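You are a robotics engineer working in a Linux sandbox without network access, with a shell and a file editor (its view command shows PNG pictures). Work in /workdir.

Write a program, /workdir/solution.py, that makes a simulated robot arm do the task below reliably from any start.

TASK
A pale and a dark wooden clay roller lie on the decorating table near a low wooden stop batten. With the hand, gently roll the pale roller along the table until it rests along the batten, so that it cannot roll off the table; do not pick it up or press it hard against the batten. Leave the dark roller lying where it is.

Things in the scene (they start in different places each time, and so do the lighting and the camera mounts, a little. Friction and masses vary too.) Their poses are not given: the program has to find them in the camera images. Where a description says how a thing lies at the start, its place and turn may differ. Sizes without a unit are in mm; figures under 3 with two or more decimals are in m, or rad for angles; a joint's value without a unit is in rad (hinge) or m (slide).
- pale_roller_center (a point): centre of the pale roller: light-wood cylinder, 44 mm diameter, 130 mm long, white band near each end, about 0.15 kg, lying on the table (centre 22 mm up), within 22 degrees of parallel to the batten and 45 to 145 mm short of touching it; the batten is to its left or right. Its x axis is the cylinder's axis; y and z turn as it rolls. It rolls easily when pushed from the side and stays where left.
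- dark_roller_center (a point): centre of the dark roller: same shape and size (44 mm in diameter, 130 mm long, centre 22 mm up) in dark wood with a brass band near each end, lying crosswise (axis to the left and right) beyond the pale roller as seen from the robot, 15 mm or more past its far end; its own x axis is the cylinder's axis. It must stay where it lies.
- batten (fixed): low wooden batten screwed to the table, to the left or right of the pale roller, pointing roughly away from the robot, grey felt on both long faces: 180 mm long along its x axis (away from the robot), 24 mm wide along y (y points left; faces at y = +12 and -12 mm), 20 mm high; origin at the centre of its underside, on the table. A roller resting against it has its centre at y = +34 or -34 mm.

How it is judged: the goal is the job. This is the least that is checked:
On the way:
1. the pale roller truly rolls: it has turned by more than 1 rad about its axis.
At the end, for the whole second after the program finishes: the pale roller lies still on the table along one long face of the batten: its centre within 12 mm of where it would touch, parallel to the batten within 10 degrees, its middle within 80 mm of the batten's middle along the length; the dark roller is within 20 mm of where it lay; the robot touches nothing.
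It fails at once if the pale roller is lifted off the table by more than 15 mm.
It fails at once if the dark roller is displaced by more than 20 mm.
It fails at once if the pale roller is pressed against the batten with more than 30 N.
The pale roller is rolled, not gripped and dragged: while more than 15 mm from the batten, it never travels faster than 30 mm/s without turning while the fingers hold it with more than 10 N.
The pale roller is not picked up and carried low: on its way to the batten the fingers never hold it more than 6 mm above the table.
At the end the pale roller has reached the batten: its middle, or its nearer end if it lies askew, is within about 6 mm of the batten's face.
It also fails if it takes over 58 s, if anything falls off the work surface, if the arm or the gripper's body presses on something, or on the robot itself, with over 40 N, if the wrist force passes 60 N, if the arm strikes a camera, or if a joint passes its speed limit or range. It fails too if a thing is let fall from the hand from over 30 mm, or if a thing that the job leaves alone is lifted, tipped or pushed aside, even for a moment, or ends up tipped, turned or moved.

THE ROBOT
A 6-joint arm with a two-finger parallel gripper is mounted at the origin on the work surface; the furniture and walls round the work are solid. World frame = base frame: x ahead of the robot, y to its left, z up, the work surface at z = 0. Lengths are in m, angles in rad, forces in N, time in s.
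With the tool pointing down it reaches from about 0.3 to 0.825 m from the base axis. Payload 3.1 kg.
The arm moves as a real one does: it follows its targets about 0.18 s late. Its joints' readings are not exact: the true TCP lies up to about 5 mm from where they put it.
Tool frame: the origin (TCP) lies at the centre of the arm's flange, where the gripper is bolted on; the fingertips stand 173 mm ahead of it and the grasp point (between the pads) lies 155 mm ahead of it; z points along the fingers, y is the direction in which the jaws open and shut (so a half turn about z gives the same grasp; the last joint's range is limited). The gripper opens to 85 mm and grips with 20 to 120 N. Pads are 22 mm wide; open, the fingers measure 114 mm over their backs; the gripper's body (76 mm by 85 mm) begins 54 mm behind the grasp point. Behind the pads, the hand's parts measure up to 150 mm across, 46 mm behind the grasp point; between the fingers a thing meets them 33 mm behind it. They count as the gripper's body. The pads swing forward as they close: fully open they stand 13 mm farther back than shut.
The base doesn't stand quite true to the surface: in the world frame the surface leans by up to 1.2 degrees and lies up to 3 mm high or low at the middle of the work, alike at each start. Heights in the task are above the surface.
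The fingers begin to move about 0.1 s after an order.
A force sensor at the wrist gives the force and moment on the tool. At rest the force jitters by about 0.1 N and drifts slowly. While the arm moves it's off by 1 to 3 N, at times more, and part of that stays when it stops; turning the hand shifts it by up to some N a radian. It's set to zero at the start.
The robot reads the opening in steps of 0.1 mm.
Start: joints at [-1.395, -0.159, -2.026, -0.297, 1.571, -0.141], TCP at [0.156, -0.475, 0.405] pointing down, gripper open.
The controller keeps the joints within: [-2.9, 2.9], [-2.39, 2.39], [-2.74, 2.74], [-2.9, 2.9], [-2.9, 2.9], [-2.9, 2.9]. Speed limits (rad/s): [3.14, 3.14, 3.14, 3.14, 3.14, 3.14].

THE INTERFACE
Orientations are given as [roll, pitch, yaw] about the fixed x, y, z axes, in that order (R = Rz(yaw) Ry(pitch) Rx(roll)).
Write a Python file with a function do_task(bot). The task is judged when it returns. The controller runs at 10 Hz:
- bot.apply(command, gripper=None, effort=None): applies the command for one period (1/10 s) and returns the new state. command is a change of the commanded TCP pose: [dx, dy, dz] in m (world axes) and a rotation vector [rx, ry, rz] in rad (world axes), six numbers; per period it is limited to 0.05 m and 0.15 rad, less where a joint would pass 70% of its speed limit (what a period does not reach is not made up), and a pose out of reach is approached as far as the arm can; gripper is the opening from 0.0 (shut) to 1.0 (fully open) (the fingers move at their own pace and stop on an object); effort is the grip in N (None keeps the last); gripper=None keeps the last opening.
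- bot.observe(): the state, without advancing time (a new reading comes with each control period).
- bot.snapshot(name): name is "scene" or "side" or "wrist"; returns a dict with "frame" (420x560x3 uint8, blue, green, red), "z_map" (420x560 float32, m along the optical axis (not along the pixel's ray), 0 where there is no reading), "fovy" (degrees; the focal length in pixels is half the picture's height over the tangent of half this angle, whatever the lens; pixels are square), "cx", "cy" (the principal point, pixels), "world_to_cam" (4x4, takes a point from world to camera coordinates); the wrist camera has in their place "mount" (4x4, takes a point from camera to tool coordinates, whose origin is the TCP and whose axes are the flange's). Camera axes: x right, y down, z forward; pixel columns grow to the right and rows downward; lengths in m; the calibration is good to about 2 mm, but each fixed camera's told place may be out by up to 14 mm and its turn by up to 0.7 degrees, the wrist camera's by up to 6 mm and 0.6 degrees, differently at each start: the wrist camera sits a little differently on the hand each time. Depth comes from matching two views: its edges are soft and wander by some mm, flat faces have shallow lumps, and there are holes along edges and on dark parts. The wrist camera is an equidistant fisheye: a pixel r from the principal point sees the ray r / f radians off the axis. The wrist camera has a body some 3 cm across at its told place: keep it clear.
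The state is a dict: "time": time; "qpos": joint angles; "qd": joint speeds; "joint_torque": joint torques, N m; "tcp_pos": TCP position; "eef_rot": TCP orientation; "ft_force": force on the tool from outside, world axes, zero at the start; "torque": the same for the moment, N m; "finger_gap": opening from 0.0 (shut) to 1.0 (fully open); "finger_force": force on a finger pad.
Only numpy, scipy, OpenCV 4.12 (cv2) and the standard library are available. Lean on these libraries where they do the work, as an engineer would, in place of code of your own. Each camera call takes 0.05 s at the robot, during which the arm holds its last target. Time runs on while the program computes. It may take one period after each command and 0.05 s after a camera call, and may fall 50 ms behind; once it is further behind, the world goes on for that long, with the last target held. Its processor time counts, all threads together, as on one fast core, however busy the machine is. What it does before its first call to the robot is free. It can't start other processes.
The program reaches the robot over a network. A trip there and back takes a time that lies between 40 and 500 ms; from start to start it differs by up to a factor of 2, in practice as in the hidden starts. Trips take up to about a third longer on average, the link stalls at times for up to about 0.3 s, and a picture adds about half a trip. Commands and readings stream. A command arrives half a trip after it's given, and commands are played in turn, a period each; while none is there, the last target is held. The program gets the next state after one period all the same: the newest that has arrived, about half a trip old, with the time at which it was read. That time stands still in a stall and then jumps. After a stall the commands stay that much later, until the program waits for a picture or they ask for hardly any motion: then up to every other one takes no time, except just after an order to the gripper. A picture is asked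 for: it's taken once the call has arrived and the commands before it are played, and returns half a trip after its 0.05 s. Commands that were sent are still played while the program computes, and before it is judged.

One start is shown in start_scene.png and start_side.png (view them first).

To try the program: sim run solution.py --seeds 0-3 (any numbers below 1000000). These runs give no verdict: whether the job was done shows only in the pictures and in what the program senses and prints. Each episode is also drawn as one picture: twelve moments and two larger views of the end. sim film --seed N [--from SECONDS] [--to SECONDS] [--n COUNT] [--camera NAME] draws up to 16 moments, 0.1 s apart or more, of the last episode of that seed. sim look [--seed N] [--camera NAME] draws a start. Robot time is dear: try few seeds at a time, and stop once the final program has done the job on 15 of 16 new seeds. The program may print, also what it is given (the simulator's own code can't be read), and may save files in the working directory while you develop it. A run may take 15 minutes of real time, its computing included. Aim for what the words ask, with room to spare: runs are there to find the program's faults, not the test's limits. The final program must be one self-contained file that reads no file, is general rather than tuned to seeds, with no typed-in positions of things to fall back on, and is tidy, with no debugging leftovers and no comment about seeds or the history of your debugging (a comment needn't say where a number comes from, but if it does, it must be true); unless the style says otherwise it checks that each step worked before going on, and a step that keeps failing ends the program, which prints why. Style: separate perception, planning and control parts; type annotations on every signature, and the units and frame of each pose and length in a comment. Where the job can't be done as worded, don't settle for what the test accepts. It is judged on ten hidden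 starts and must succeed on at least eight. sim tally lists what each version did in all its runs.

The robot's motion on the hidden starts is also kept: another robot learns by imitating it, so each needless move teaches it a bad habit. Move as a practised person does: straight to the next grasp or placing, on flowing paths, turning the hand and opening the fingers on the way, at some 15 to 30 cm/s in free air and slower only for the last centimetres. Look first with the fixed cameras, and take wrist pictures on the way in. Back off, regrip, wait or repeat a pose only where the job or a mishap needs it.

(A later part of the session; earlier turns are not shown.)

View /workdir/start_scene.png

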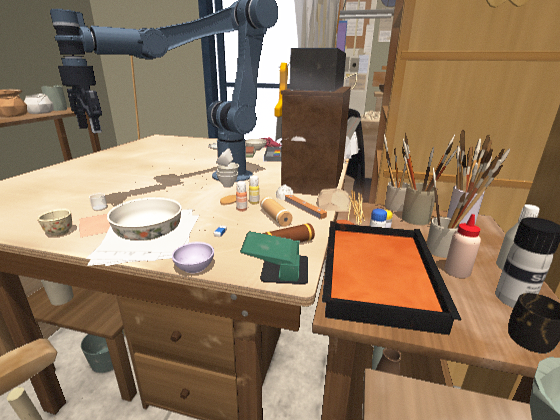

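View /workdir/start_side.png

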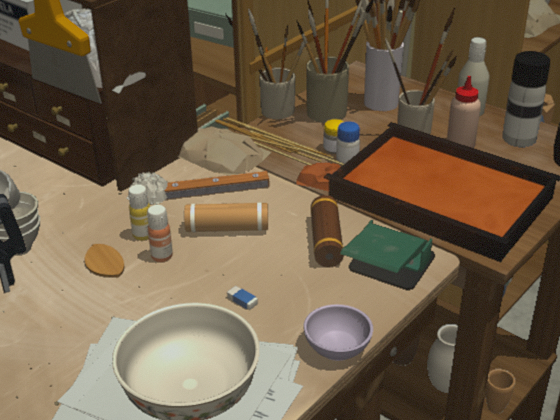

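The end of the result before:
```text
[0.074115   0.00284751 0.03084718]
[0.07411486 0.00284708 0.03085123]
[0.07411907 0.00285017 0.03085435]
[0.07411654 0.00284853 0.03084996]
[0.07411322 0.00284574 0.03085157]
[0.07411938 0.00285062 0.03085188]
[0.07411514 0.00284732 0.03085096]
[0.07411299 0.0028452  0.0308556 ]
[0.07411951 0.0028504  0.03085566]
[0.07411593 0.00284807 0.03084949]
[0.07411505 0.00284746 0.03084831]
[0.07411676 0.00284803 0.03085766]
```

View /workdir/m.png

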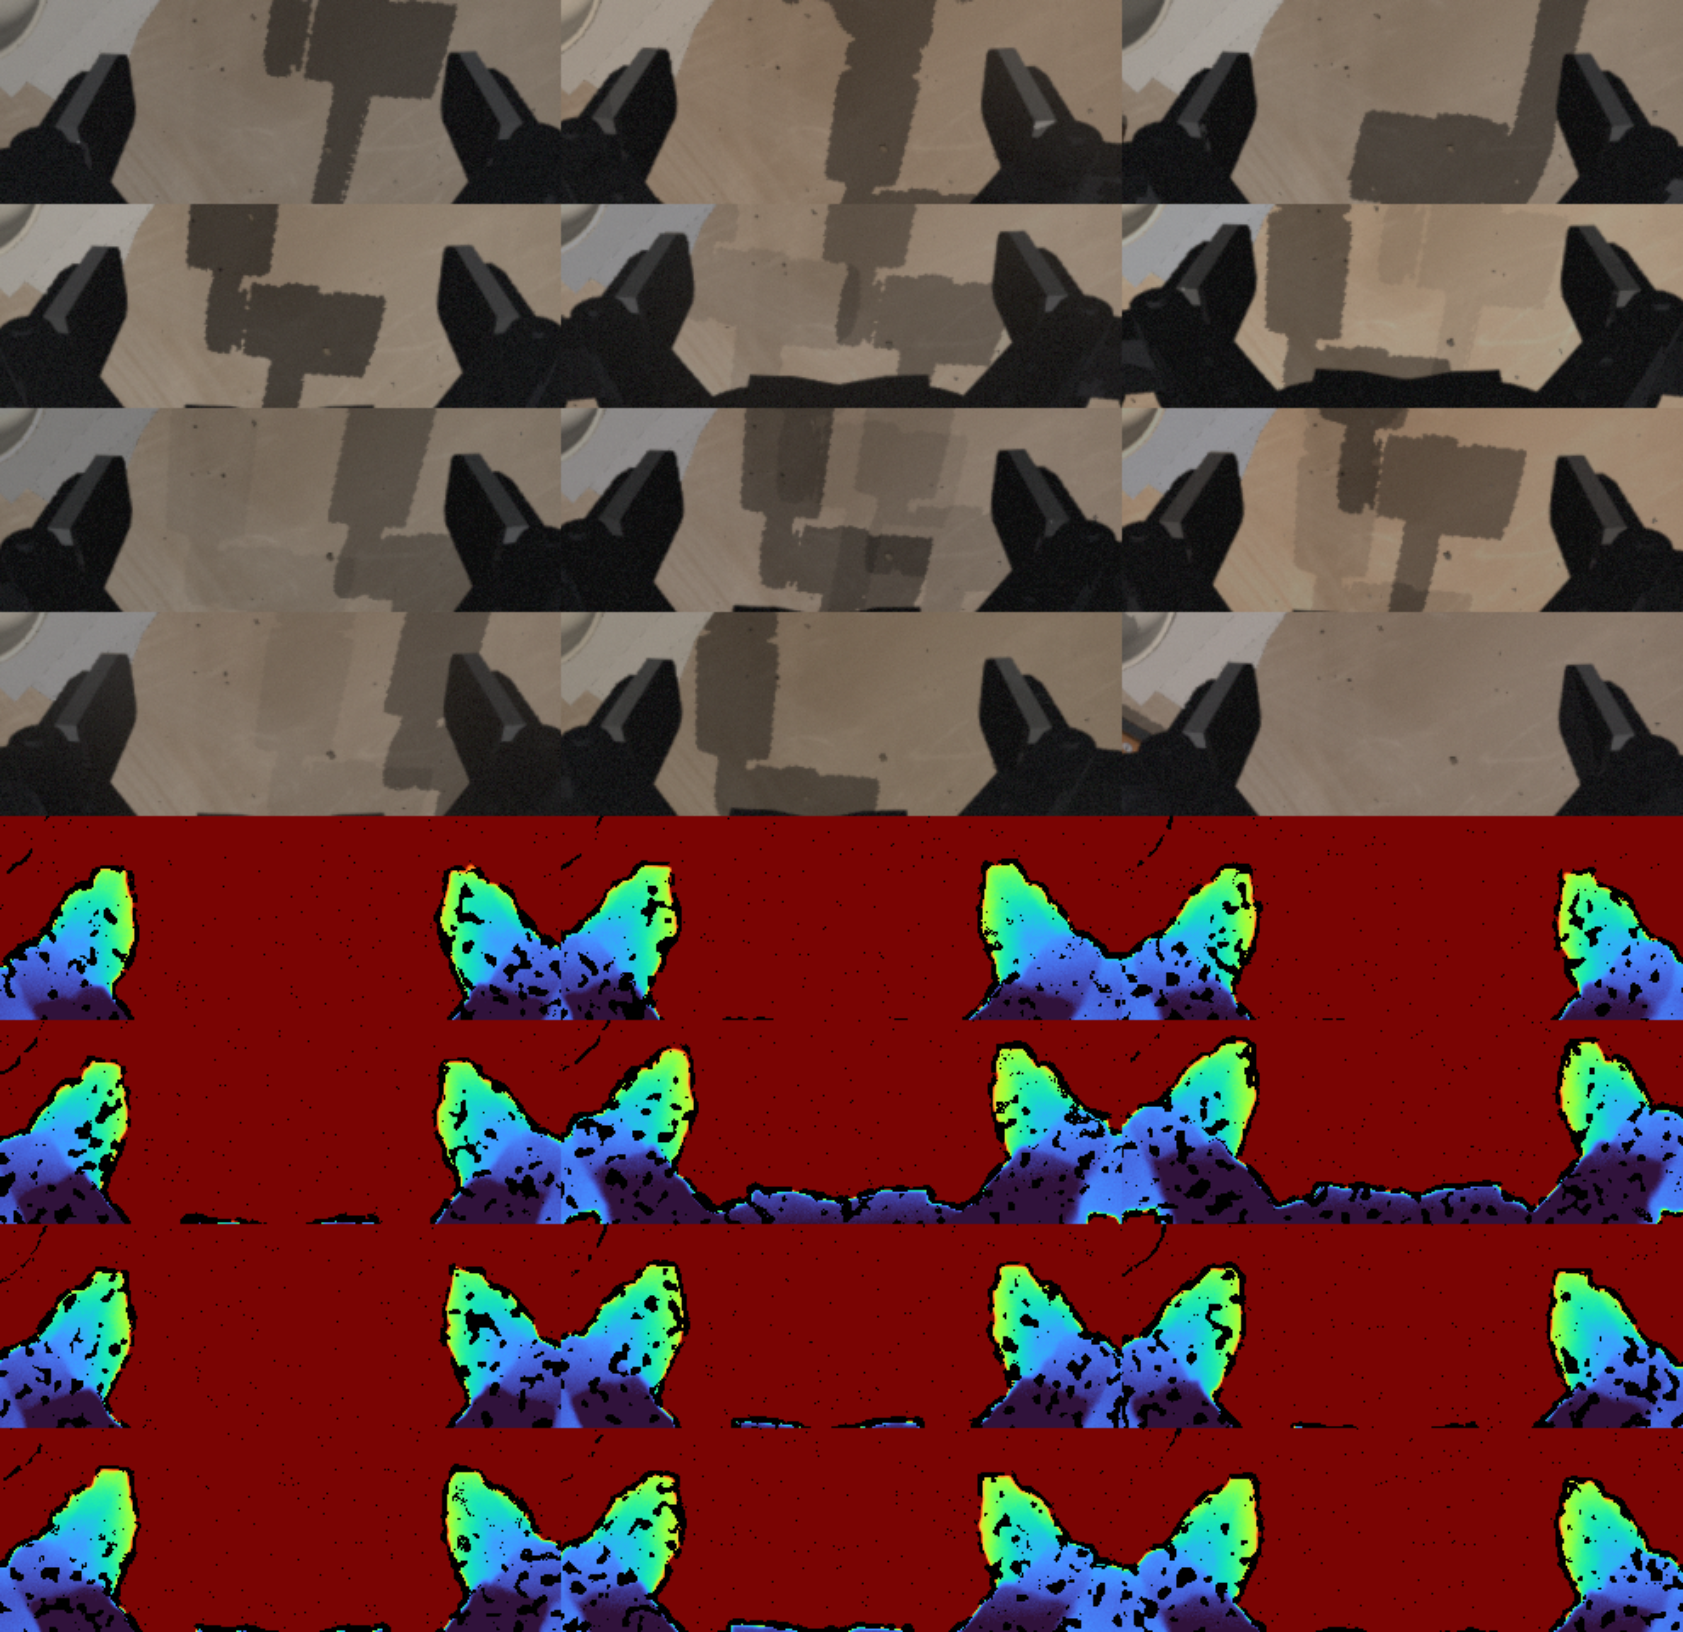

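```bash
cd /workdir; cat > per.py <<'E'
from __future__ import annotations
from dataclasses import dataclass
from typing import Any, Callable
import cv2, numpy as np
from scipy.optimize import least_squares
from scipy.spatial.transform import Rotation
Array=np.ndarray
RADIUS=.022;ROLLER_HALF=.065;BAND_INNER=.051;BAND_OUTER=.057
BATTEN_HALF=.09;BATTEN_HALF_WIDTH=.012;BATTEN_HEIGHT=.02
UP=np.array([0,0,1.])
def axes(yaw):
    return np.array([np.cos(yaw),np.sin(yaw)]),np.array([-np.sin(yaw),np.cos(yaw)])
class View:
    def __init__(s,shot,pose,fisheye):
        s.frame=shot['frame'];s.fisheye=fisheye;s.pose=pose;s.eye=pose[:3,3]
        z=shot['z_map'];s.f=z.shape[0]/2/np.tan(np.radians(shot['fovy'])/2);s.c=np.array([shot['cx'],shot['cy']])
        v,u=np.nonzero(z[::2,::2]>0);u*=2;v*=2
        xy=(np.c_[u,v]-s.c)/s.f
        if fisheye:
            a=np.linalg.norm(xy,axis=1,keepdims=True)+1e-9;xy*=np.tan(a)/a
        s.points=(np.c_[xy,np.ones(len(xy))]*z[v,u,None])@pose[:3,:3].T+s.eye
        im=np.log(cv2.GaussianBlur(s.frame.astype('f'),(0,0),.7)+4)
        s.warmth=im[...,2]-im[...,0]
        P=s.points;r=np.hypot(P[:,0],P[:,1])
        k=np.nonzero((abs(P[:,2])<.03)&(r>.25)&(r<.7)&(P[:,1]<.12))[0][::5]
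        A=np.c_[P[k,:2],np.ones(len(k))];c=np.array([0,0,np.median(P[k,2])])
        for t in (.01,.006,.004,.003):
            m=abs(A@c-P[k,2])<t;c=np.linalg.lstsq(A[m],P[k[m],2],rcond=None)[0]
        s.plane=c;s.warmth-=np.median(s.warmth[v[k[m]],u[k[m]]])
    def lift(s,xy,h):
        return np.concatenate([xy,(xy@s.plane[:2]+s.plane[2]+h)[...,None]],-1)
    def project(s,P):
        C=(P-s.eye)@s.pose[:3,:3];xy=C[...,:2]/C[...,2:]
        if s.fisheye:
            r=np.linalg.norm(xy,axis=-1,keepdims=True)+1e-9;xy=xy*np.arctan(r)/r
        return (xy*s.f+s.c).astype('f')
    def sample(s,im,P):
        return cv2.remap(im,s.project(P),None,cv2.INTER_LINEAR)
def roller_pattern(view,c):
    e=view.eye-view.lift(c,RADIUS);w=RADIUS*np.hypot(e[1],e[2])/e[2]
    def f(a,b):
        body=(abs(a)<ROLLER_HALF)&(abs(b)<w)
        return np.where(body,np.where((abs(a)>BAND_INNER)&(abs(a)<BAND_OUTER),-.6,1.),0.),(abs(a)<ROLLER_HALF+.008)&(abs(b)<w+.008)
    return f
def batten_pattern(a,b):
    return 1.*((abs(a)<BATTEN_HALF)&(abs(b)<BATTEN_HALF_WIDTH)),(abs(a)<BATTEN_HALF+.008)&(abs(b)<BATTEN_HALF_WIDTH+.012)
def search(view,pattern,centre,reach,yaws,lo,hi):
    cell=.002;half=50
    n=int(reach/cell)+half;g=np.arange(-n,n+1)*cell
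    XY=np.stack(np.meshgrid(g,g),-1)+centre
    im=np.clip(view.sample(view.warmth,view.lift(XY,.021)),lo,hi)
    t=np.arange(-half,half+1)*cell;T=np.stack(np.meshgrid(t,t),-1)
    best=(-1,)
    for yaw in yaws:
        a,b=axes(yaw);p,m=pattern(T@a,T@b)
        k=((p-p[m].mean())*m).astype('f');k/=(k*p).sum()
        sc=cv2.matchTemplate(im,k,cv2.TM_CCORR)
        _,v,_,(i,j)=cv2.minMaxLoc(sc)
        if v>best[0]:best=(v,np.r_[XY[j+half,i+half],yaw])
    return best
def roller_edges(view,pose):
    a,b=(np.r_[v,v@view.plane[:2]] for v in axes(pose[2]));c=view.lift(pose[:2],RADIUS)
    e=view.eye-c;e-=a*(e@a);d=np.linalg.norm(e);e/=d;w=np.cross(a,e)
    P=[];N=[]
    for s in (-1,1):
        n=e*RADIUS/d+s*w*np.sqrt(1-(RADIUS/d)**2)
        for t in np.linspace(-.046,.046,16):P.append(c+a*t+n*RADIUS);N.append(n)
        for t in np.linspace(-.6,.6,5):P.append(c+s*a*BAND_INNER+RADIUS*(e*np.cos(t)+w*np.sin(t)));N.append(s*a)
    return np.array(P),np.array(N)
def batten_edges(view,pose):
    a,b=(np.r_[v,v@view.plane[:2]] for v in axes(pose[2]));c=view.lift(pose[:2],BATTEN_HEIGHT)
    P=[];N=[]
    for s in (-1,1):
        for t in np.linspace(-.084,.084,24):P.append(c+a*t+s*b*BATTEN_HALF_WIDTH);N.append(s*b)
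        for t in np.linspace(-.007,.007,4):P.append(c+s*a*BATTEN_HALF+b*t);N.append(s*a)
    return np.array(P),np.array(N)
def refine(view,edges,pose,spans=(.006,.004,.003)):
    for span in spans:
        P,N=edges(view,pose);t=np.arange(-span,span+1e-9,.00025)
        prof=view.sample(view.warmth,P[:,None]+N[:,None]*t[:,None])
        g=np.clip(prof[:,:-1]-prof[:,1:],0,None)
        w=np.clip(g-.5*g.max(1,keepdims=True),0,None)
        off=w@(t[1:]+t[:-1])/2/(w.sum(1)+1e-9)
        ok=prof[:,:4].mean(1)-prof[:,-4:].mean(1)>.12
        r=P[:,:2]-pose[:2]
        J=np.c_[N[:,:2],r[:,0]*N[:,1]-r[:,1]*N[:,0]][ok];o=off[ok]
        fit=least_squares(lambda x:np.r_[J@x-o,x*[.1,.1,.005]],np.zeros(3),loss='soft_l1',f_scale=.0007,x_scale=[.001,.001,.02])
        pose=pose+fit.x
    return pose,np.sum(abs(J@fit.x-o)<.002)/len(P),J@fit.x-o
def side_find(v):
    c=np.array([.48,-.05]);yaws=np.radians(np.arange(-36,37,4))
    sr,r=search(v,roller_pattern(v,c),c,.2,yaws,-.2,.35)
    sb,b=search(v,batten_pattern,r[:2],.22,yaws,.1,.7)
    r,qr,_=refine(v,roller_edges,r);b,qb,_=refine(v,batten_edges,b)
    return r,b,(sr,sb,qr,qb)
def draw(v,r,b):
    im=v.frame.copy()
    for e,p in ((roller_edges,r),(batten_edges,b)):
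        for q in v.project(e(v,p)[0]):cv2.circle(im,tuple(np.round(q).astype(int).tolist()),1,(0,255,0),-1)
    return im
E
cat > t1.py <<'E'
from per import *
import pickle,time
np.set_printoptions(precision=3,suppress=True)
ims=[]
fs=[l.split()[1] for l in open('looks.txt')]
for i in range(42):
    s=pickle.load(open(f'data/s{i if i<12 else 7}.pkl','rb'))['side']
    if i>=12:s['frame']=cv2.imread(fs[i-12])
    t=time.process_time()
    v=View(s,np.linalg.inv(s['world_to_cam']),False);r,b,q=side_find(v)
    print(i,r,b,np.array(q),round(time.process_time()-t,2))
    ims.append(draw(v,r,b)[120:340,120:420])
cv2.imwrite('m.png',np.vstack([np.hstack(ims[k:k+6]) for k in range(0,42,6)]))
E
python3 t1.py
```

View /workdir/m.png

```text
0 [ 0.475 -0.043  0.191] [ 0.432 -0.153 -0.22 ] [0.214 0.446 0.81  0.946] 0.26
1 [ 0.436 -0.014  0.255] [0.429 0.051 0.169] [0.267 0.444 0.881 0.911] 0.24
2 [ 0.454 -0.02  -0.022] [ 0.436 -0.187 -0.182] [0.276 0.455 0.833 0.946] 0.21
3 [ 0.421 -0.105  0.065] [0.466 0.044 0.028] [0.252 0.37  0.881 0.839] 0.19
4 [ 0.442 -0.022  0.024] [ 0.419 -0.218 -0.189] [0.237 0.38  0.833 0.964] 0.2
5 [ 0.461 -0.047  0.066] [ 0.467  0.022 -0.1  ] [0.252 0.413 0.833 0.911] 0.22
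6 [ 0.446 -0.14  -0.117] [ 0.514 -0.223 -0.076] [0.251 0.465 0.833 0.946] 0.21
7 [ 0.447 -0.136 -0.371] [ 0.438  0.068 -0.13 ] [0.225 0.417 0.881 0.911] 0.23
8 [ 0.455 -0.072  0.111] [ 0.482 -0.203  0.099] [0.216 0.37  0.881 0.946] 0.21
9 [ 0.492 -0.019  0.135] [0.442 0.071 0.108] [0.223 0.402 0.714 0.911] 0.21
10 [0.433 0.004 0.144] [ 0.434 -0.186 -0.157] [0.23  0.261 0.857 0.911] 0.16
11 [ 0.45  -0.108  0.049] [ 0.4   -0.219 -0.209] [0.247 0.348 0.833 0.929] 0.17
12 [ 0.397 -0.138 -0.295] [ 0.439  0.027 -0.119] [0.196 0.388 0.833 0.714] 0.19
13 [ 0.435 -0.073  0.117] [ 0.402  0.021 -0.047] [0.264 0.39  0.833 0.679] 0.22
14 [ 0.431 -0.066  0.045] [0.426 0.017 0.119] [0.277 0.422 0.952 0.839] 0.22
15 [ 0.409 -0.061 -0.054] [ 0.408 -0.227 -0.148] [0.222 0.462 0.762 0.839] 0.2
16 [ 0.454 -0.011  0.153] [ 0.437  0.092 -0.109] [0.256 0.425 1.    0.768] 0.2
17 [ 0.445 -0.082  0.054] [ 0.498 -0.223 -0.051] [0.267 0.441 0.881 0.929] 0.19
18 [ 0.46  -0.139  0.249] [ 0.424  0.082 -0.137] [0.211 0.443 0.881 0.857] 0.22
19 [ 0.481 -0.074  0.109] [ 0.438  0.051 -0.177] [0.263 0.434 0.881 0.875] 0.22
20 [ 0.425 -0.129 -0.001] [0.429 0.017 0.078] [0.243 0.4   0.833 0.804] 0.23
21 [ 0.453 -0.094  0.076] [ 0.412 -0.24  -0.164] [0.267 0.466 0.881 0.946] 0.22
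22 [ 0.444 -0.049  0.111] [0.454 0.055 0.069] [0.191 0.366 0.833 0.893] 0.19
23 [ 0.456 -0.033  0.116] [ 0.398 -0.16  -0.206] [0.252 0.463 0.881 0.911] 0.16
24 [ 0.484 -0.053  0.133] [0.411 0.044 0.044] [0.212 0.421 0.69  0.786] 0.22
25 [ 0.437 -0.021  0.111] [ 0.41  -0.179 -0.001] [0.244 0.321 0.881 0.893] 0.2
26 [ 0.411 -0.158 -0.074] [ 0.488 -0.254  0.048] [0.222 0.456 0.833 0.839] 0.21
27 [ 0.453 -0.116  0.16 ] [ 0.435  0.057 -0.115] [0.25  0.403 0.881 0.839] 0.24
28 [ 0.411 -0.076 -0.059] [ 0.479 -0.203 -0.211] [0.268 0.466 0.881 0.929] 0.22
29 [ 0.426 -0.027  0.082] [ 0.361 -0.155 -0.111] [0.237 0.34  1.    0.643] 0.24
30 [ 0.396 -0.1    0.016] [ 0.413 -0.193  0.117] [0.279 0.455 0.833 0.857] 0.21
31 [ 0.457 -0.066  0.311] [ 0.438  0.033 -0.023] [0.228 0.375 0.881 0.821] 0.16
32 [ 0.429 -0.027  0.307] [ 0.39   0.089 -0.013] [0.205 0.396 0.976 0.839] 0.19
33 [ 0.423 -0.089 -0.323] [ 0.414  0.128 -0.162] [0.211 0.352 0.881 0.679] 0.22
34 [ 0.412 -0.109  0.128] [ 0.469 -0.204  0.096] [0.235 0.403 0.881 0.875] 0.22
35 [ 0.422 -0.079  0.268] [ 0.411 -0.012  0.21 ] [0.247 0.459 0.881 0.821] 0.21
36 [ 0.387 -0.098 -0.051] [ 0.401 -0.209 -0.039] [0.259 0.435 0.833 0.929] 0.22
37 [ 0.388 -0.011  0.164] [0.382 0.061 0.073] [0.255 0.394 0.881 0.821] 0.22
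38 [ 0.468 -0.097 -0.097] [ 0.469 -0.184  0.099] [0.259 0.45  1.    0.893] 0.22
39 [0.42  0.001 0.175] [ 0.428  0.083 -0.052] [0.238 0.346 0.976 0.732] 0.2
40 [ 0.428 -0.04   0.288] [ 0.411  0.045 -0.138] [0.224 0.435 0.881 0.875] 0.22
41 [ 0.481 -0.093  0.06 ] [ 0.468 -0.189  0.136] [0.242 0.389 1.    0.929] 0.22
```

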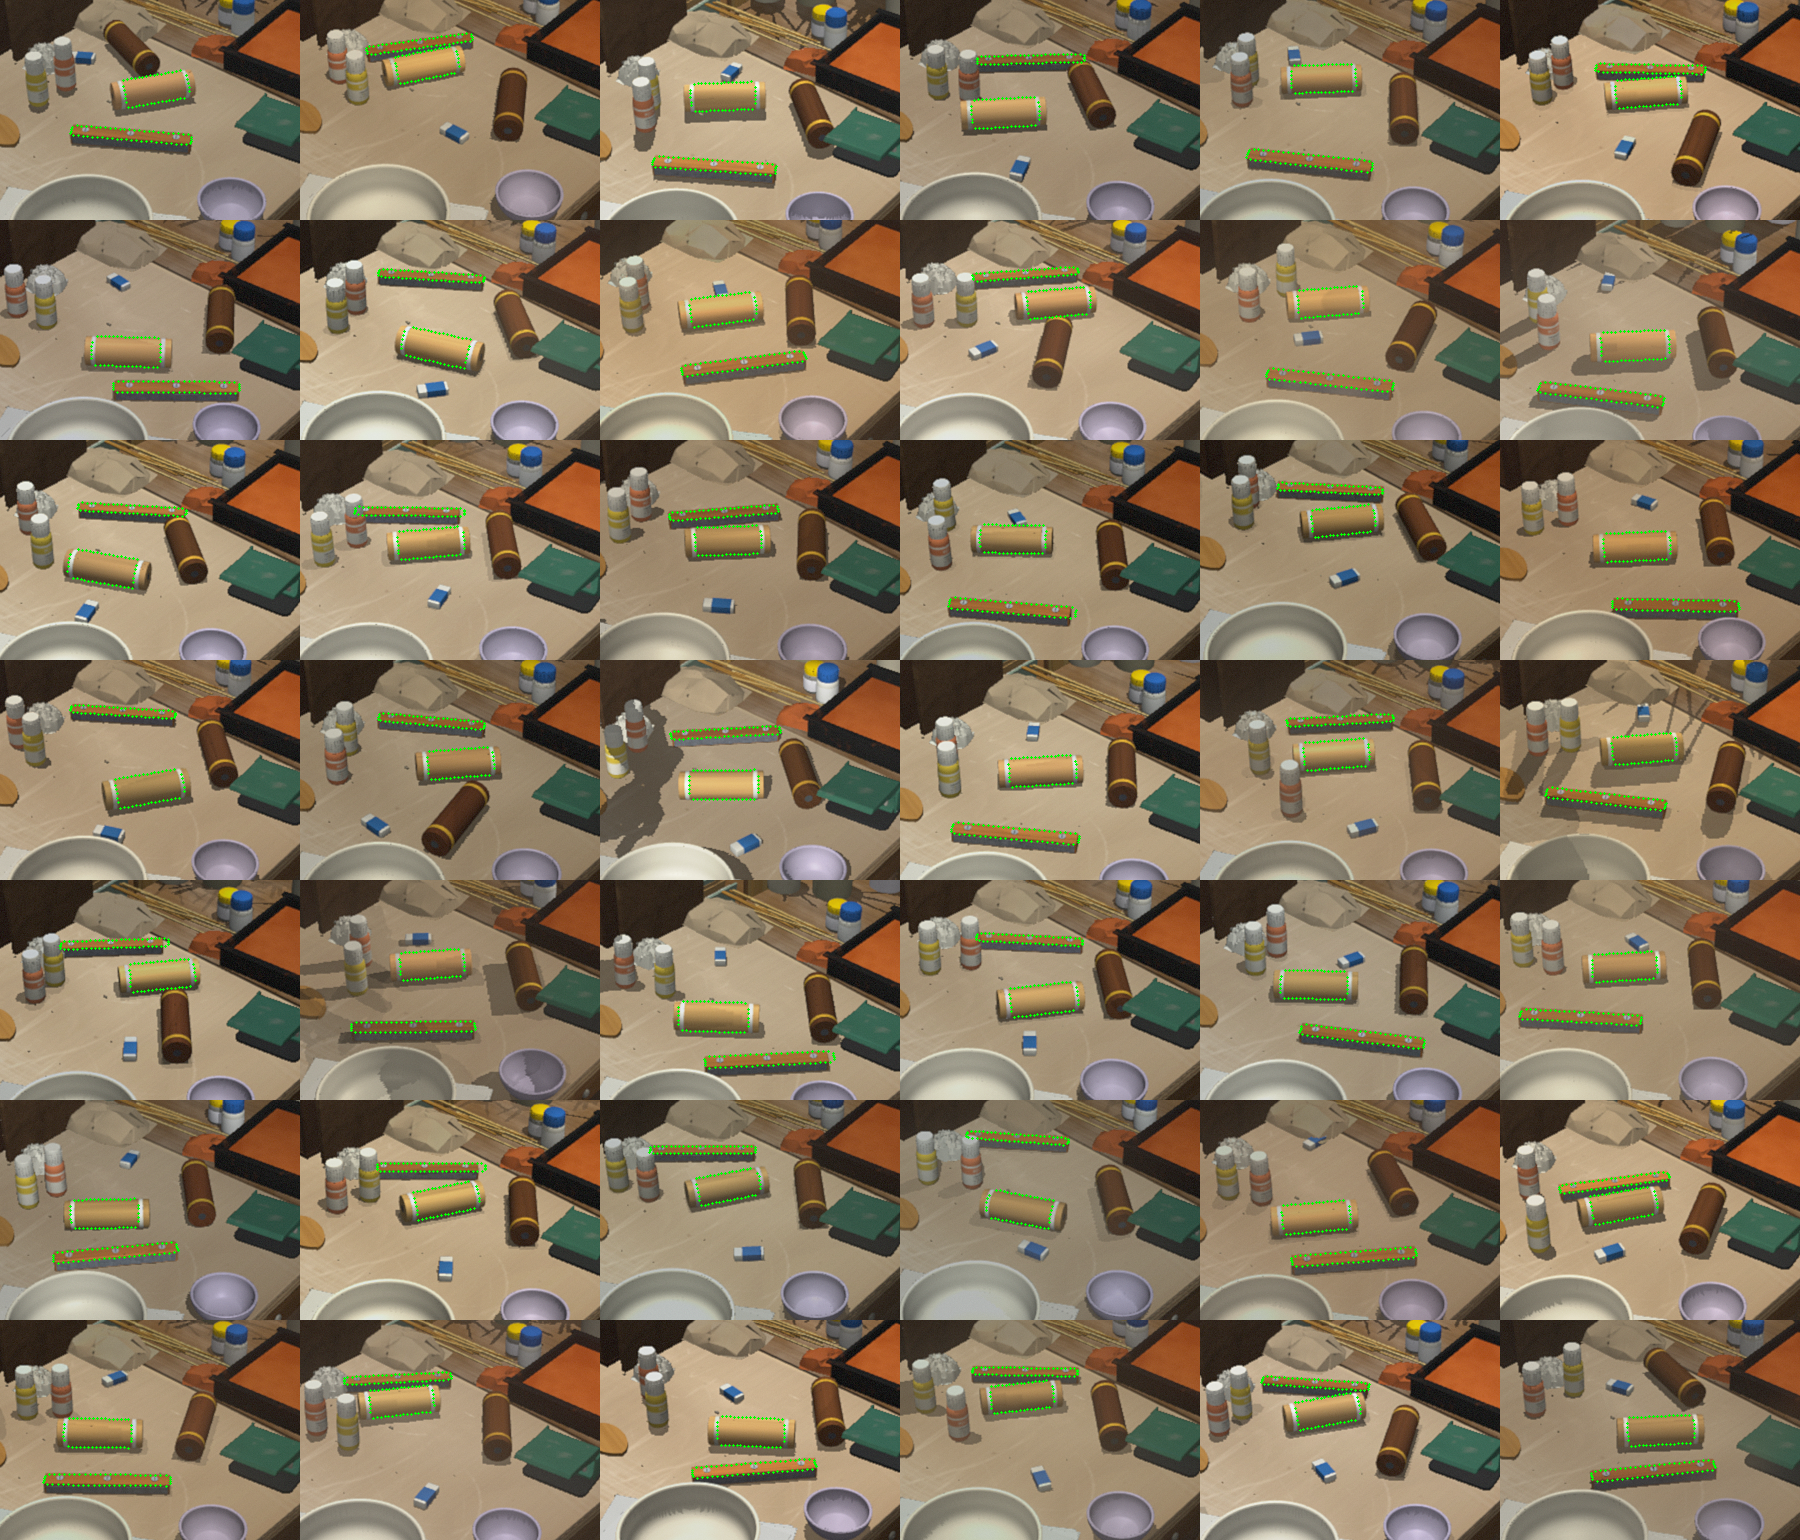

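```bash
cd /workdir; cat per.py > exp1.py; cat >> exp1.py <<'E'
import pickle
def do_task(bot):
    log=[];shots=[]
    s=bot.snapshot('side');v=View(s,np.linalg.inv(s['world_to_cam']),False);r,b,q=side_find(v)
    st=bot.observe();print(st['tcp_pos'],st['eef_rot'],r,b)
    cur=[st['tcp_pos'].copy(),Rotation.from_euler('xyz',st['eef_rot'])]
    def step(p,R,g=None):
        s=bot.apply(np.r_[p-cur[0],(R*cur[1].inv()).as_rotvec()],g);cur[0]=p.copy();cur[1]=R;log.append((p.copy(),R.as_euler('xyz'),s));return s
    def move(p,yaw,T,g=None,lin=False):
        p0,R0=cur;d=(Rotation.from_euler('xyz',[np.pi,0,yaw])*R0.inv()).as_rotvec();n=int(T*10)
        for k in range(1,n+1):
            u=k/n;u=u if lin else u*u*(3-2*u)
            step(p0+(p-p0)*u,Rotation.from_rotvec(d*u)*R0,g)
    def look():
        for _ in range(3):step(cur[0],cur[1])
        s=bot.snapshot('wrist');st=bot.observe();shots.append((s,st,len(log)))
        T=np.eye(4);T[:3,:3]=Rotation.from_euler('xyz',st['eef_rot']).as_matrix();T[:3,3]=st['tcp_pos']
        return View(s,T@s['mount'],True),st
    sg=np.sign(b[1]-r[1]);n=axes(r[2])[1]*sg;yaw=r[2]+sg*np.pi/2
    try:
        move(np.r_[r[:2]-n*.045,.29],yaw,3.)
        v,st=look()
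        _,r=search(v,roller_pattern(v,r[:2]),r[:2],.04,r[2]+np.radians([-4,0,4]),-.2,.35);r,qr,_=refine(v,roller_edges,r)
        _,b=search(v,batten_pattern,b[:2],.04,b[2]+np.radians([-4,0,4]),.1,.7);b,qb,_=refine(v,batten_edges,b)
        print(r,b,qr,qb,v.plane)
        off=cur[0]-st['tcp_pos'];print('off',off)
        n=axes(r[2])[1]*sg;yaw=r[2]+sg*np.pi/2
        z=v.lift(r[:2],.160+.012)[2]
        move(np.r_[r[:2]-n*.045,z]+off,yaw,1.2);look()
        nb=axes(b[2])[1]*sg;gap=(b[:2]-r[:2])@nb-.034
        p0=cur[0].copy();L=gap+.012-.02
        for k in range(1,5):
            move(p0+np.r_[n*L*k/4,0],yaw+(b[2]-r[2])*k/4,L/4/.04);look()
        p0=cur[0].copy()
        for k in range(60):
            s=step(cur[0]+np.r_[nb*.0006,0],cur[1])
            if k==0:f0=s['ft_force']
            if -(s['ft_force']-f0)[:2]@nb>6:break
        look()
        move(cur[0]-np.r_[nb*.015,-.01],b[2]+sg*np.pi/2,.5);look()
    finally:
        pickle.dump((log,shots,r,b),open('exp.pkl','wb'))
E
sim run exp1.py --seeds 4; cp exp.pkl data/e4.pkl
cat > t2.py <<'E'
from per import *
import pickle,sys
np.set_printoptions(precision=4,suppress=True,linewidth=200)
log,shots,r,b=pickle.load(open(sys.argv[1],'rb'))
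for k,(p,e,s) in enumerate(log):
    if k%3==0 or k>len(log)-45:print(k,round(s['time'],2),p,s['tcp_pos'],s['eef_rot'],s['ft_force'].round(1),s['torque'].round(2))
ims=[]
for s,st,k in shots:
    T=np.eye(4);T[:3,:3]=Rotation.from_euler('xyz',st['eef_rot']).as_matrix();T[:3,3]=st['tcp_pos']
    v=View(s,T@s['mount'],True)
    _,r=search(v,roller_pattern(v,r[:2]),r[:2],.06,r[2]+np.radians([-8,-4,0,4,8]),-.2,.35);r,qr,_=refine(v,roller_edges,r)
    b,qb,_=refine(v,batten_edges,b)
    print(k,st['time'],st['tcp_pos'],r,b,round(qr,2),round(qb,2),v.plane,'gap',abs((b[:2]-r[:2])@axes(b[2])[1])-.034,'fing',(r[:2]-st['tcp_pos'][:2])@axes(r[2])[1])
    ims.append(draw(v,r,b))
while len(ims)%3:ims.append(ims[0]*0)
cv2.imwrite('m.png',np.vstack([np.hstack(ims[k:k+3]) for k in range(0,len(ims),3)]))
E
python3 t2.py exp.pkl
```

View /workdir/m.png

```text
seed 4: stopped at 13.87 s: the force at the wrist passed 60 N (13.87 s)
  peaks (forces smoothed over 0.04 s; joint_speed as a share of its limit): {'wrist_N': 60.89, 'joint_speed': 0.29}
  printed:
    [ 0.15692916 -0.4740409   0.39683344] [-3.13661807  0.01907604 -1.25158202] [ 0.44210321 -0.02185708  0.0243202 ] [ 0.41924406 -0.21789498 -0.18919666]
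    [ 0.45239003 -0.00967912  0.04992561] [ 0.37924406 -0.25789498 -0.18919666] 0.8809523809523809 0.0 [ 0.01539388 -0.00573469 -0.00930059]
    off [ 0.0012177   0.00111741 -0.00780944]
seed 4 drawn, picture: /workdir/pics/film_13_4.png
1 run
0 0.46 [ 0.1579 -0.4724  0.3965] [ 0.1569 -0.474   0.397 ] [-3.1367  0.0187 -1.2515] [-0.   0.1  0.2] [-0.  0. -0.]
3 0.76 [ 0.1707 -0.4499  0.3916] [ 0.1569 -0.474   0.3966] [-3.1366  0.0195 -1.2516] [-0.1  0.2 -0.9] [ 0.01  0.01 -0.  ]
6 1.06 [ 0.1961 -0.4055  0.3821] [ 0.1586 -0.4657  0.4003] [ 3.1371  0.0061 -1.2674] [-1.9 -0.4  0.1] [-0.06  0.17  0.01]
9 1.36 [ 0.2306 -0.3451  0.3691] [ 0.1809 -0.4305  0.395 ] [ 3.1381 -0.0006 -1.2819] [ 0.4  0.4 -0.6] [ 0.01  0.02 -0.  ]
12 1.62 [ 0.2707 -0.2749  0.354 ] [ 0.2068 -0.3886  0.3867] [ 3.1384 -0.0031 -1.2987] [ 0.1 -0.7 -0.2] [ 0.01 -0.01 -0.  ]
15 1.95 [ 0.3132 -0.2006  0.3381] [ 0.2416 -0.3256  0.3733] [ 3.139  -0.0067 -1.3433] [-0.6 -0.2  0.6] [ 0.01  0.02 -0.  ]
18 2.22 [ 0.3544 -0.1284  0.3226] [ 0.2781 -0.2624  0.3596] [ 3.139  -0.0092 -1.3806] [-0.3  0.4 -0. ] [ 0.03  0.01 -0.  ]
21 2.56 [ 0.3912 -0.0641  0.3087] [ 0.3258 -0.1783  0.343 ] [ 3.1415 -0.0154 -1.4301] [-0.  -0.4 -0.2] [ 0.03 -0.01 -0.  ]
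24 2.81 [ 0.42   -0.0137  0.2979] [ 0.3591 -0.1196  0.3309] [-3.1404 -0.0175 -1.4648] [-0.3 -0.1  0. ] [ 0.04 -0.01 -0.  ]
27 3.15 [0.4374 0.0168 0.2914] [ 0.3966 -0.0492  0.3114] [ 3.1341 -0.0154 -1.5056] [-0.   0.4  0.2] [ 0.04 -0.01 -0.  ]
30 3.44 [0.441  0.0231 0.29  ] [ 0.4211 -0.0054  0.3022] [ 3.1337 -0.0175 -1.5315] [ 1.1  0.1 -0.2] [ 0.05 -0.   -0.  ]
33 4.4 [0.4412 0.0234 0.2875] [0.4398 0.022  0.2978] [ 3.1365 -0.0192 -1.5489] [-0.1  0.1 -0.2] [0.04 0.   0.  ]
36 4.71 [0.4437 0.0266 0.2568] [0.4399 0.0221 0.2979] [ 3.1368 -0.0192 -1.5488] [-0.1  0.1 -0.3] [0.03 0.01 0.  ]
39 4.99 [0.4475 0.0314 0.2101] [0.4428 0.023  0.2902] [-3.1392 -0.0201 -1.5465] [ 0.   0.1 -0.5] [ 0.03 -0.   -0.01]
42 5.31 [0.4506 0.0354 0.1714] [0.4463 0.0268 0.2522] [-3.1403 -0.02   -1.5393] [-0.2  0.4 -0. ] [ 0.03  0.01 -0.  ]
45 5.6 [0.4514 0.0364 0.1619] [0.4501 0.0314 0.2075] [-3.1414 -0.0198 -1.5306] [ 0.4  0.5 -0.3] [ 0.04  0.   -0.  ]
48 6.42 [0.4514 0.0355 0.1619] [0.4504 0.0353 0.1701] [ 3.1374 -0.0193 -1.5232] [-0.1  0.  -0.4] [ 0.04  0.01 -0.  ]
51 6.76 [0.452  0.0242 0.1619] [0.4502 0.0353 0.1698] [ 3.1368 -0.0192 -1.5232] [-0.1  0.1 -0.3] [ 0.03  0.   -0.  ]
54 7.05 [0.4529 0.0064 0.1619] [0.4503 0.032  0.1697] [ 3.1364 -0.0191 -1.5276] [-0.1  0.4 -0.1] [ 0.05  0.01 -0.  ]
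57 7.36 [ 0.4537 -0.0102  0.1619] [0.4512 0.017  0.1699] [ 3.1377 -0.0154 -1.5428] [ 0.2  0.3 -0. ] [ 0.07 -0.01  0.  ]
60 7.64 [ 0.4541 -0.0174  0.1619] [ 0.4514 -0.0007  0.1692] [ 3.1352 -0.0177 -1.5634] [-0.2  0.9  0. ] [0.05 0.   0.  ]
62 7.85 [ 0.4541 -0.0174  0.1619] [ 0.4512 -0.0111  0.1686] [ 3.1336 -0.0181 -1.5752] [ 0.1  0.1 -0.1] [ 0.03 -0.    0.  ]
63 7.95 [ 0.4541 -0.0174  0.1619] [ 0.4515 -0.0147  0.1688] [ 3.1343 -0.0184 -1.5792] [-0.3  0.9 -0.3] [0.04 0.   0.01]
64 8.57 [ 0.4541 -0.0183  0.1619] [ 0.4529 -0.0189  0.17  ] [ 3.1378 -0.0192 -1.5839] [-0.1  0.3 -0.4] [ 0.04 -0.   -0.01]
65 8.66 [ 0.4542 -0.0209  0.1619] [ 0.4529 -0.0189  0.17  ] [ 3.1378 -0.0192 -1.5839] [-0.   0.2 -0.3] [ 0.03  0.   -0.  ]
66 8.73 [ 0.4544 -0.0247  0.1619] [ 0.4529 -0.0189  0.17  ] [ 3.1378 -0.0192 -1.5839] [-0.   0.2 -0.4] [0.03 0.   0.  ]
67 8.87 [ 0.4547 -0.0296  0.1619] [ 0.453  -0.0189  0.17  ] [ 3.1379 -0.0192 -1.5839] [-0.1  0.3 -0.4] [ 0.04 -0.   -0.  ]
68 8.95 [ 0.4549 -0.0352  0.1619] [ 0.453  -0.0189  0.1701] [ 3.138  -0.0192 -1.5838] [ 0.   0.3 -0.3] [ 0.04  0.   -0.01]
69 9.06 [ 0.4552 -0.0412  0.1619] [ 0.4531 -0.02    0.1702] [ 3.1384 -0.0191 -1.5836] [-0.2  1.   0.6] [ 0.16 -0.01  0.04]
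70 9.17 [ 0.4556 -0.0474  0.1619] [ 0.4532 -0.023   0.1698] [ 3.1369 -0.0189 -1.5869] [-0.3  0.4  0.4] [ 0.07  0.   -0.  ]
71 9.27 [ 0.4559 -0.0535  0.1619] [ 0.4535 -0.0275  0.1698] [ 3.1368 -0.0189 -1.5922] [ 0.3  0.1 -0.2] [ 0.07 -0.    0.01]
72 9.38 [ 0.4561 -0.0591  0.1619] [ 0.4537 -0.0333  0.1698] [ 3.1366 -0.0195 -1.5991] [0.  0.4 0. ] [ 0.05  0.   -0.  ]
73 9.45 [ 0.4564 -0.064   0.1619] [ 0.4539 -0.0377  0.1698] [ 3.1366 -0.0195 -1.6041] [ 0.1  0.6 -0.1] [ 0.08 -0.01  0.01]
74 9.55 [ 0.4566 -0.0678  0.1619] [ 0.4542 -0.0438  0.1698] [ 3.1365 -0.0195 -1.611 ] [0.2 0.4 0.3] [ 0.06 -0.    0.  ]
75 9.63 [ 0.4567 -0.0703  0.1619] [ 0.4545 -0.0489  0.1698] [ 3.1366 -0.0195 -1.6168] [ 0.3  0.3 -0. ] [ 0.04 -0.01 -0.  ]
76 9.74 [ 0.4567 -0.0713  0.1619] [ 0.4548 -0.055   0.1698] [ 3.1366 -0.0195 -1.6235] [-0.1  0.1  0.2] [ 0.07 -0.01  0.01]
77 9.8 [ 0.4567 -0.0713  0.1619] [ 0.4549 -0.0582  0.1698] [ 3.1365 -0.0195 -1.6271] [ 0.1 -0.4  0.1] [ 0.03 -0.01 -0.01]
78 9.96 [ 0.4567 -0.0713  0.1619] [ 0.4553 -0.0656  0.1698] [ 3.1366 -0.0195 -1.6354] [-0.3 -0.4 -0.2] [ 0.03 -0.    0.  ]
79 10.07 [ 0.4567 -0.0713  0.1619] [ 0.4554 -0.0696  0.1698] [ 3.1366 -0.0195 -1.6401] [-0.4  0.  -0.3] [ 0.03  0.   -0.  ]
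80 10.66 [ 0.4568 -0.0722  0.1619] [ 0.4556 -0.0723  0.1698] [ 3.1366 -0.0195 -1.6427] [-0.2  0.2 -0.2] [0.04 0.   0.  ]
81 10.74 [ 0.4569 -0.0747  0.1619] [ 0.4556 -0.0723  0.1698] [ 3.1366 -0.0195 -1.6427] [-0.2  0.2 -0.3] [0.04 0.   0.  ]
82 10.83 [ 0.4571 -0.0785  0.1619] [ 0.4556 -0.0723  0.1698] [ 3.1366 -0.0195 -1.6427] [-0.1  0.2 -0.2] [0.03 0.01 0.  ]
83 10.93 [ 0.4573 -0.0834  0.1619] [ 0.4556 -0.0723  0.1698] [ 3.1366 -0.0195 -1.6427] [-0.2  0.3 -0.3] [0.04 0.   0.  ]
84 11.03 [ 0.4576 -0.089   0.1619] [ 0.4556 -0.0725  0.1698] [ 3.1366 -0.0195 -1.643 ] [-0.2  0.5 -0.1] [0.05 0.   0.  ]
85 11.09 [ 0.4579 -0.0951  0.1619] [ 0.4556 -0.0732  0.1698] [ 3.1367 -0.0196 -1.6434] [-0.1  0.3 -0.2] [ 0.05  0.01 -0.  ]
86 11.25 [ 0.4582 -0.1013  0.1619] [ 0.4558 -0.0767  0.1697] [ 3.1364 -0.0194 -1.6473] [-0.2  0.6 -0.4] [ 0.08 -0.   -0.  ]
87 11.35 [ 0.4585 -0.1073  0.1619] [ 0.4561 -0.0807  0.1698] [ 3.1365 -0.0194 -1.6519] [-0.5  0.5 -0.5] [ 0.08 -0.    0.01]
88 11.44 [ 0.4588 -0.1129  0.1619] [ 0.4563 -0.0852  0.1698] [ 3.1365 -0.0194 -1.657 ] [-0.2  0.8 -0.2] [ 0.08 -0.01  0.01]
89 11.55 [ 0.4591 -0.1178  0.1619] [ 0.4566 -0.0912  0.1698] [ 3.1365 -0.0195 -1.6638] [-0.1  0.4 -0.4] [ 0.03  0.   -0.  ]
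90 11.64 [ 0.4593 -0.1216  0.1619] [ 0.4568 -0.0961  0.1698] [ 3.1365 -0.0194 -1.6692] [ 0.3  0.6 -0.5] [ 0.11 -0.01  0.02]
91 11.72 [ 0.4594 -0.1242  0.1619] [ 0.457  -0.1004  0.1698] [ 3.1365 -0.0195 -1.6741] [ 0.1  0.7 -0.4] [ 0.05 -0.    0.  ]
92 11.78 [ 0.4594 -0.1251  0.1619] [ 0.4572 -0.1043  0.1697] [ 3.1364 -0.0195 -1.6783] [ 0.1  0.3 -0.3] [ 0.06 -0.01  0.  ]
93 11.93 [ 0.4594 -0.1251  0.1619] [ 0.4576 -0.1128  0.1698] [ 3.1365 -0.0195 -1.6878] [-0.3  0.1  0.2] [ 0.04 -0.01 -0.  ]
94 12.03 [ 0.4594 -0.1251  0.1619] [ 0.4579 -0.1176  0.1698] [ 3.1367 -0.0189 -1.693 ] [0.1 0.5 0.1] [ 0.15 -0.04  0.04]
95 12.13 [ 0.4594 -0.1251  0.1619] [ 0.4582 -0.1213  0.1698] [ 3.137  -0.0186 -1.6971] [0.1 0.8 0.1] [ 0.14 -0.04  0.04]
96 12.78 [ 0.4595 -0.126   0.1619] [ 0.4583 -0.126   0.1698] [ 3.1368 -0.0185 -1.7023] [0.1 1.1 0.2] [ 0.15 -0.05  0.03]
97 12.87 [ 0.4596 -0.1285  0.1619] [ 0.4583 -0.1259  0.1698] [ 3.1368 -0.0185 -1.7022] [0.2 0.9 0.2] [ 0.15 -0.05  0.03]
98 12.98 [ 0.4598 -0.1323  0.1619] [ 0.4583 -0.1259  0.1698] [ 3.1368 -0.0185 -1.7022] [0.1 1.  0.3] [ 0.14 -0.05  0.03]
99 13.07 [ 0.46   -0.1372  0.1619] [ 0.4583 -0.126   0.1698] [ 3.1368 -0.0185 -1.7023] [0.2 1.  0.2] [ 0.15 -0.05  0.03]
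100 13.16 [ 0.4603 -0.1428  0.1619] [ 0.4583 -0.126   0.1698] [ 3.1368 -0.0185 -1.7023] [0.  1.  0.2] [ 0.15 -0.04  0.03]
101 13.28 [ 0.4606 -0.1489  0.1619] [ 0.4589 -0.1267  0.1697] [ 3.1366 -0.0185 -1.7014] [-0.2  1.3  0.3] [ 0.14 -0.    0.03]
102 13.36 [ 0.4609 -0.1551  0.1619] [ 0.4593 -0.1277  0.1697] [ 3.1365 -0.0185 -1.7013] [-0.5  1.1  0. ] [0.14 0.   0.02]
103 13.42 [ 0.4612 -0.1611  0.1619] [ 0.4594 -0.1293  0.1698] [ 3.1368 -0.0184 -1.7028] [0.1 2.2 0.3] [ 0.21 -0.06  0.04]
104 13.57 [ 0.4615 -0.1667  0.1619] [ 0.4595 -0.1373  0.1698] [ 3.1376 -0.017  -1.7193] [1.4 6.5 1.3] [ 1.13 -0.2  -0.33]
105 13.68 [ 0.4618 -0.1716  0.1619] [ 0.4602 -0.1398  0.1695] [ 3.1387 -0.0087 -1.7246] [-2.  26.5 12.4] [ 4.33  0.9  -1.28]
33 4.3083 [0.4398 0.022  0.2978] [ 0.4524 -0.0097  0.0499] [ 0.3792 -0.2579 -0.1892] 0.88 0.0 [ 0.0154 -0.0057 -0.0093] gap 0.22354298872524178 fing -0.032280645055986906
48 6.3333 [0.4506 0.0353 0.1702] [ 0.4509 -0.0097  0.0527] [ 0.3792 -0.2579 -0.1892] 0.88 0.0 [ 0.0135 -0.005  -0.0106] gap 0.22320323894781444 fing -0.04498091238028029
64 8.4 [ 0.4528 -0.0189  0.1699] [ 0.4532 -0.0586  0.0453] [ 0.3792 -0.2579 -0.1892] 0.88 0.0 [ 0.0152 -0.0057 -0.0105] gap 0.1756904996464354 fing -0.039626098415489176
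80 10.55 [ 0.4556 -0.0723  0.1698] [ 0.4548 -0.1151  0.0467] [ 0.3792 -0.2579 -0.1892] 0.88 0.0 [ 0.0148 -0.007  -0.0105] gap 0.1204445719584081 fing -0.042694594055223155
96 12.6583 [ 0.4583 -0.126   0.1698] [ 0.4662 -0.1664 -0.0377] [ 0.3792 -0.2579 -0.1892] 0.81 0.0 [ 0.0147 -0.0074 -0.0105] gap 0.072186209834782 fing -0.04014012932560081
```

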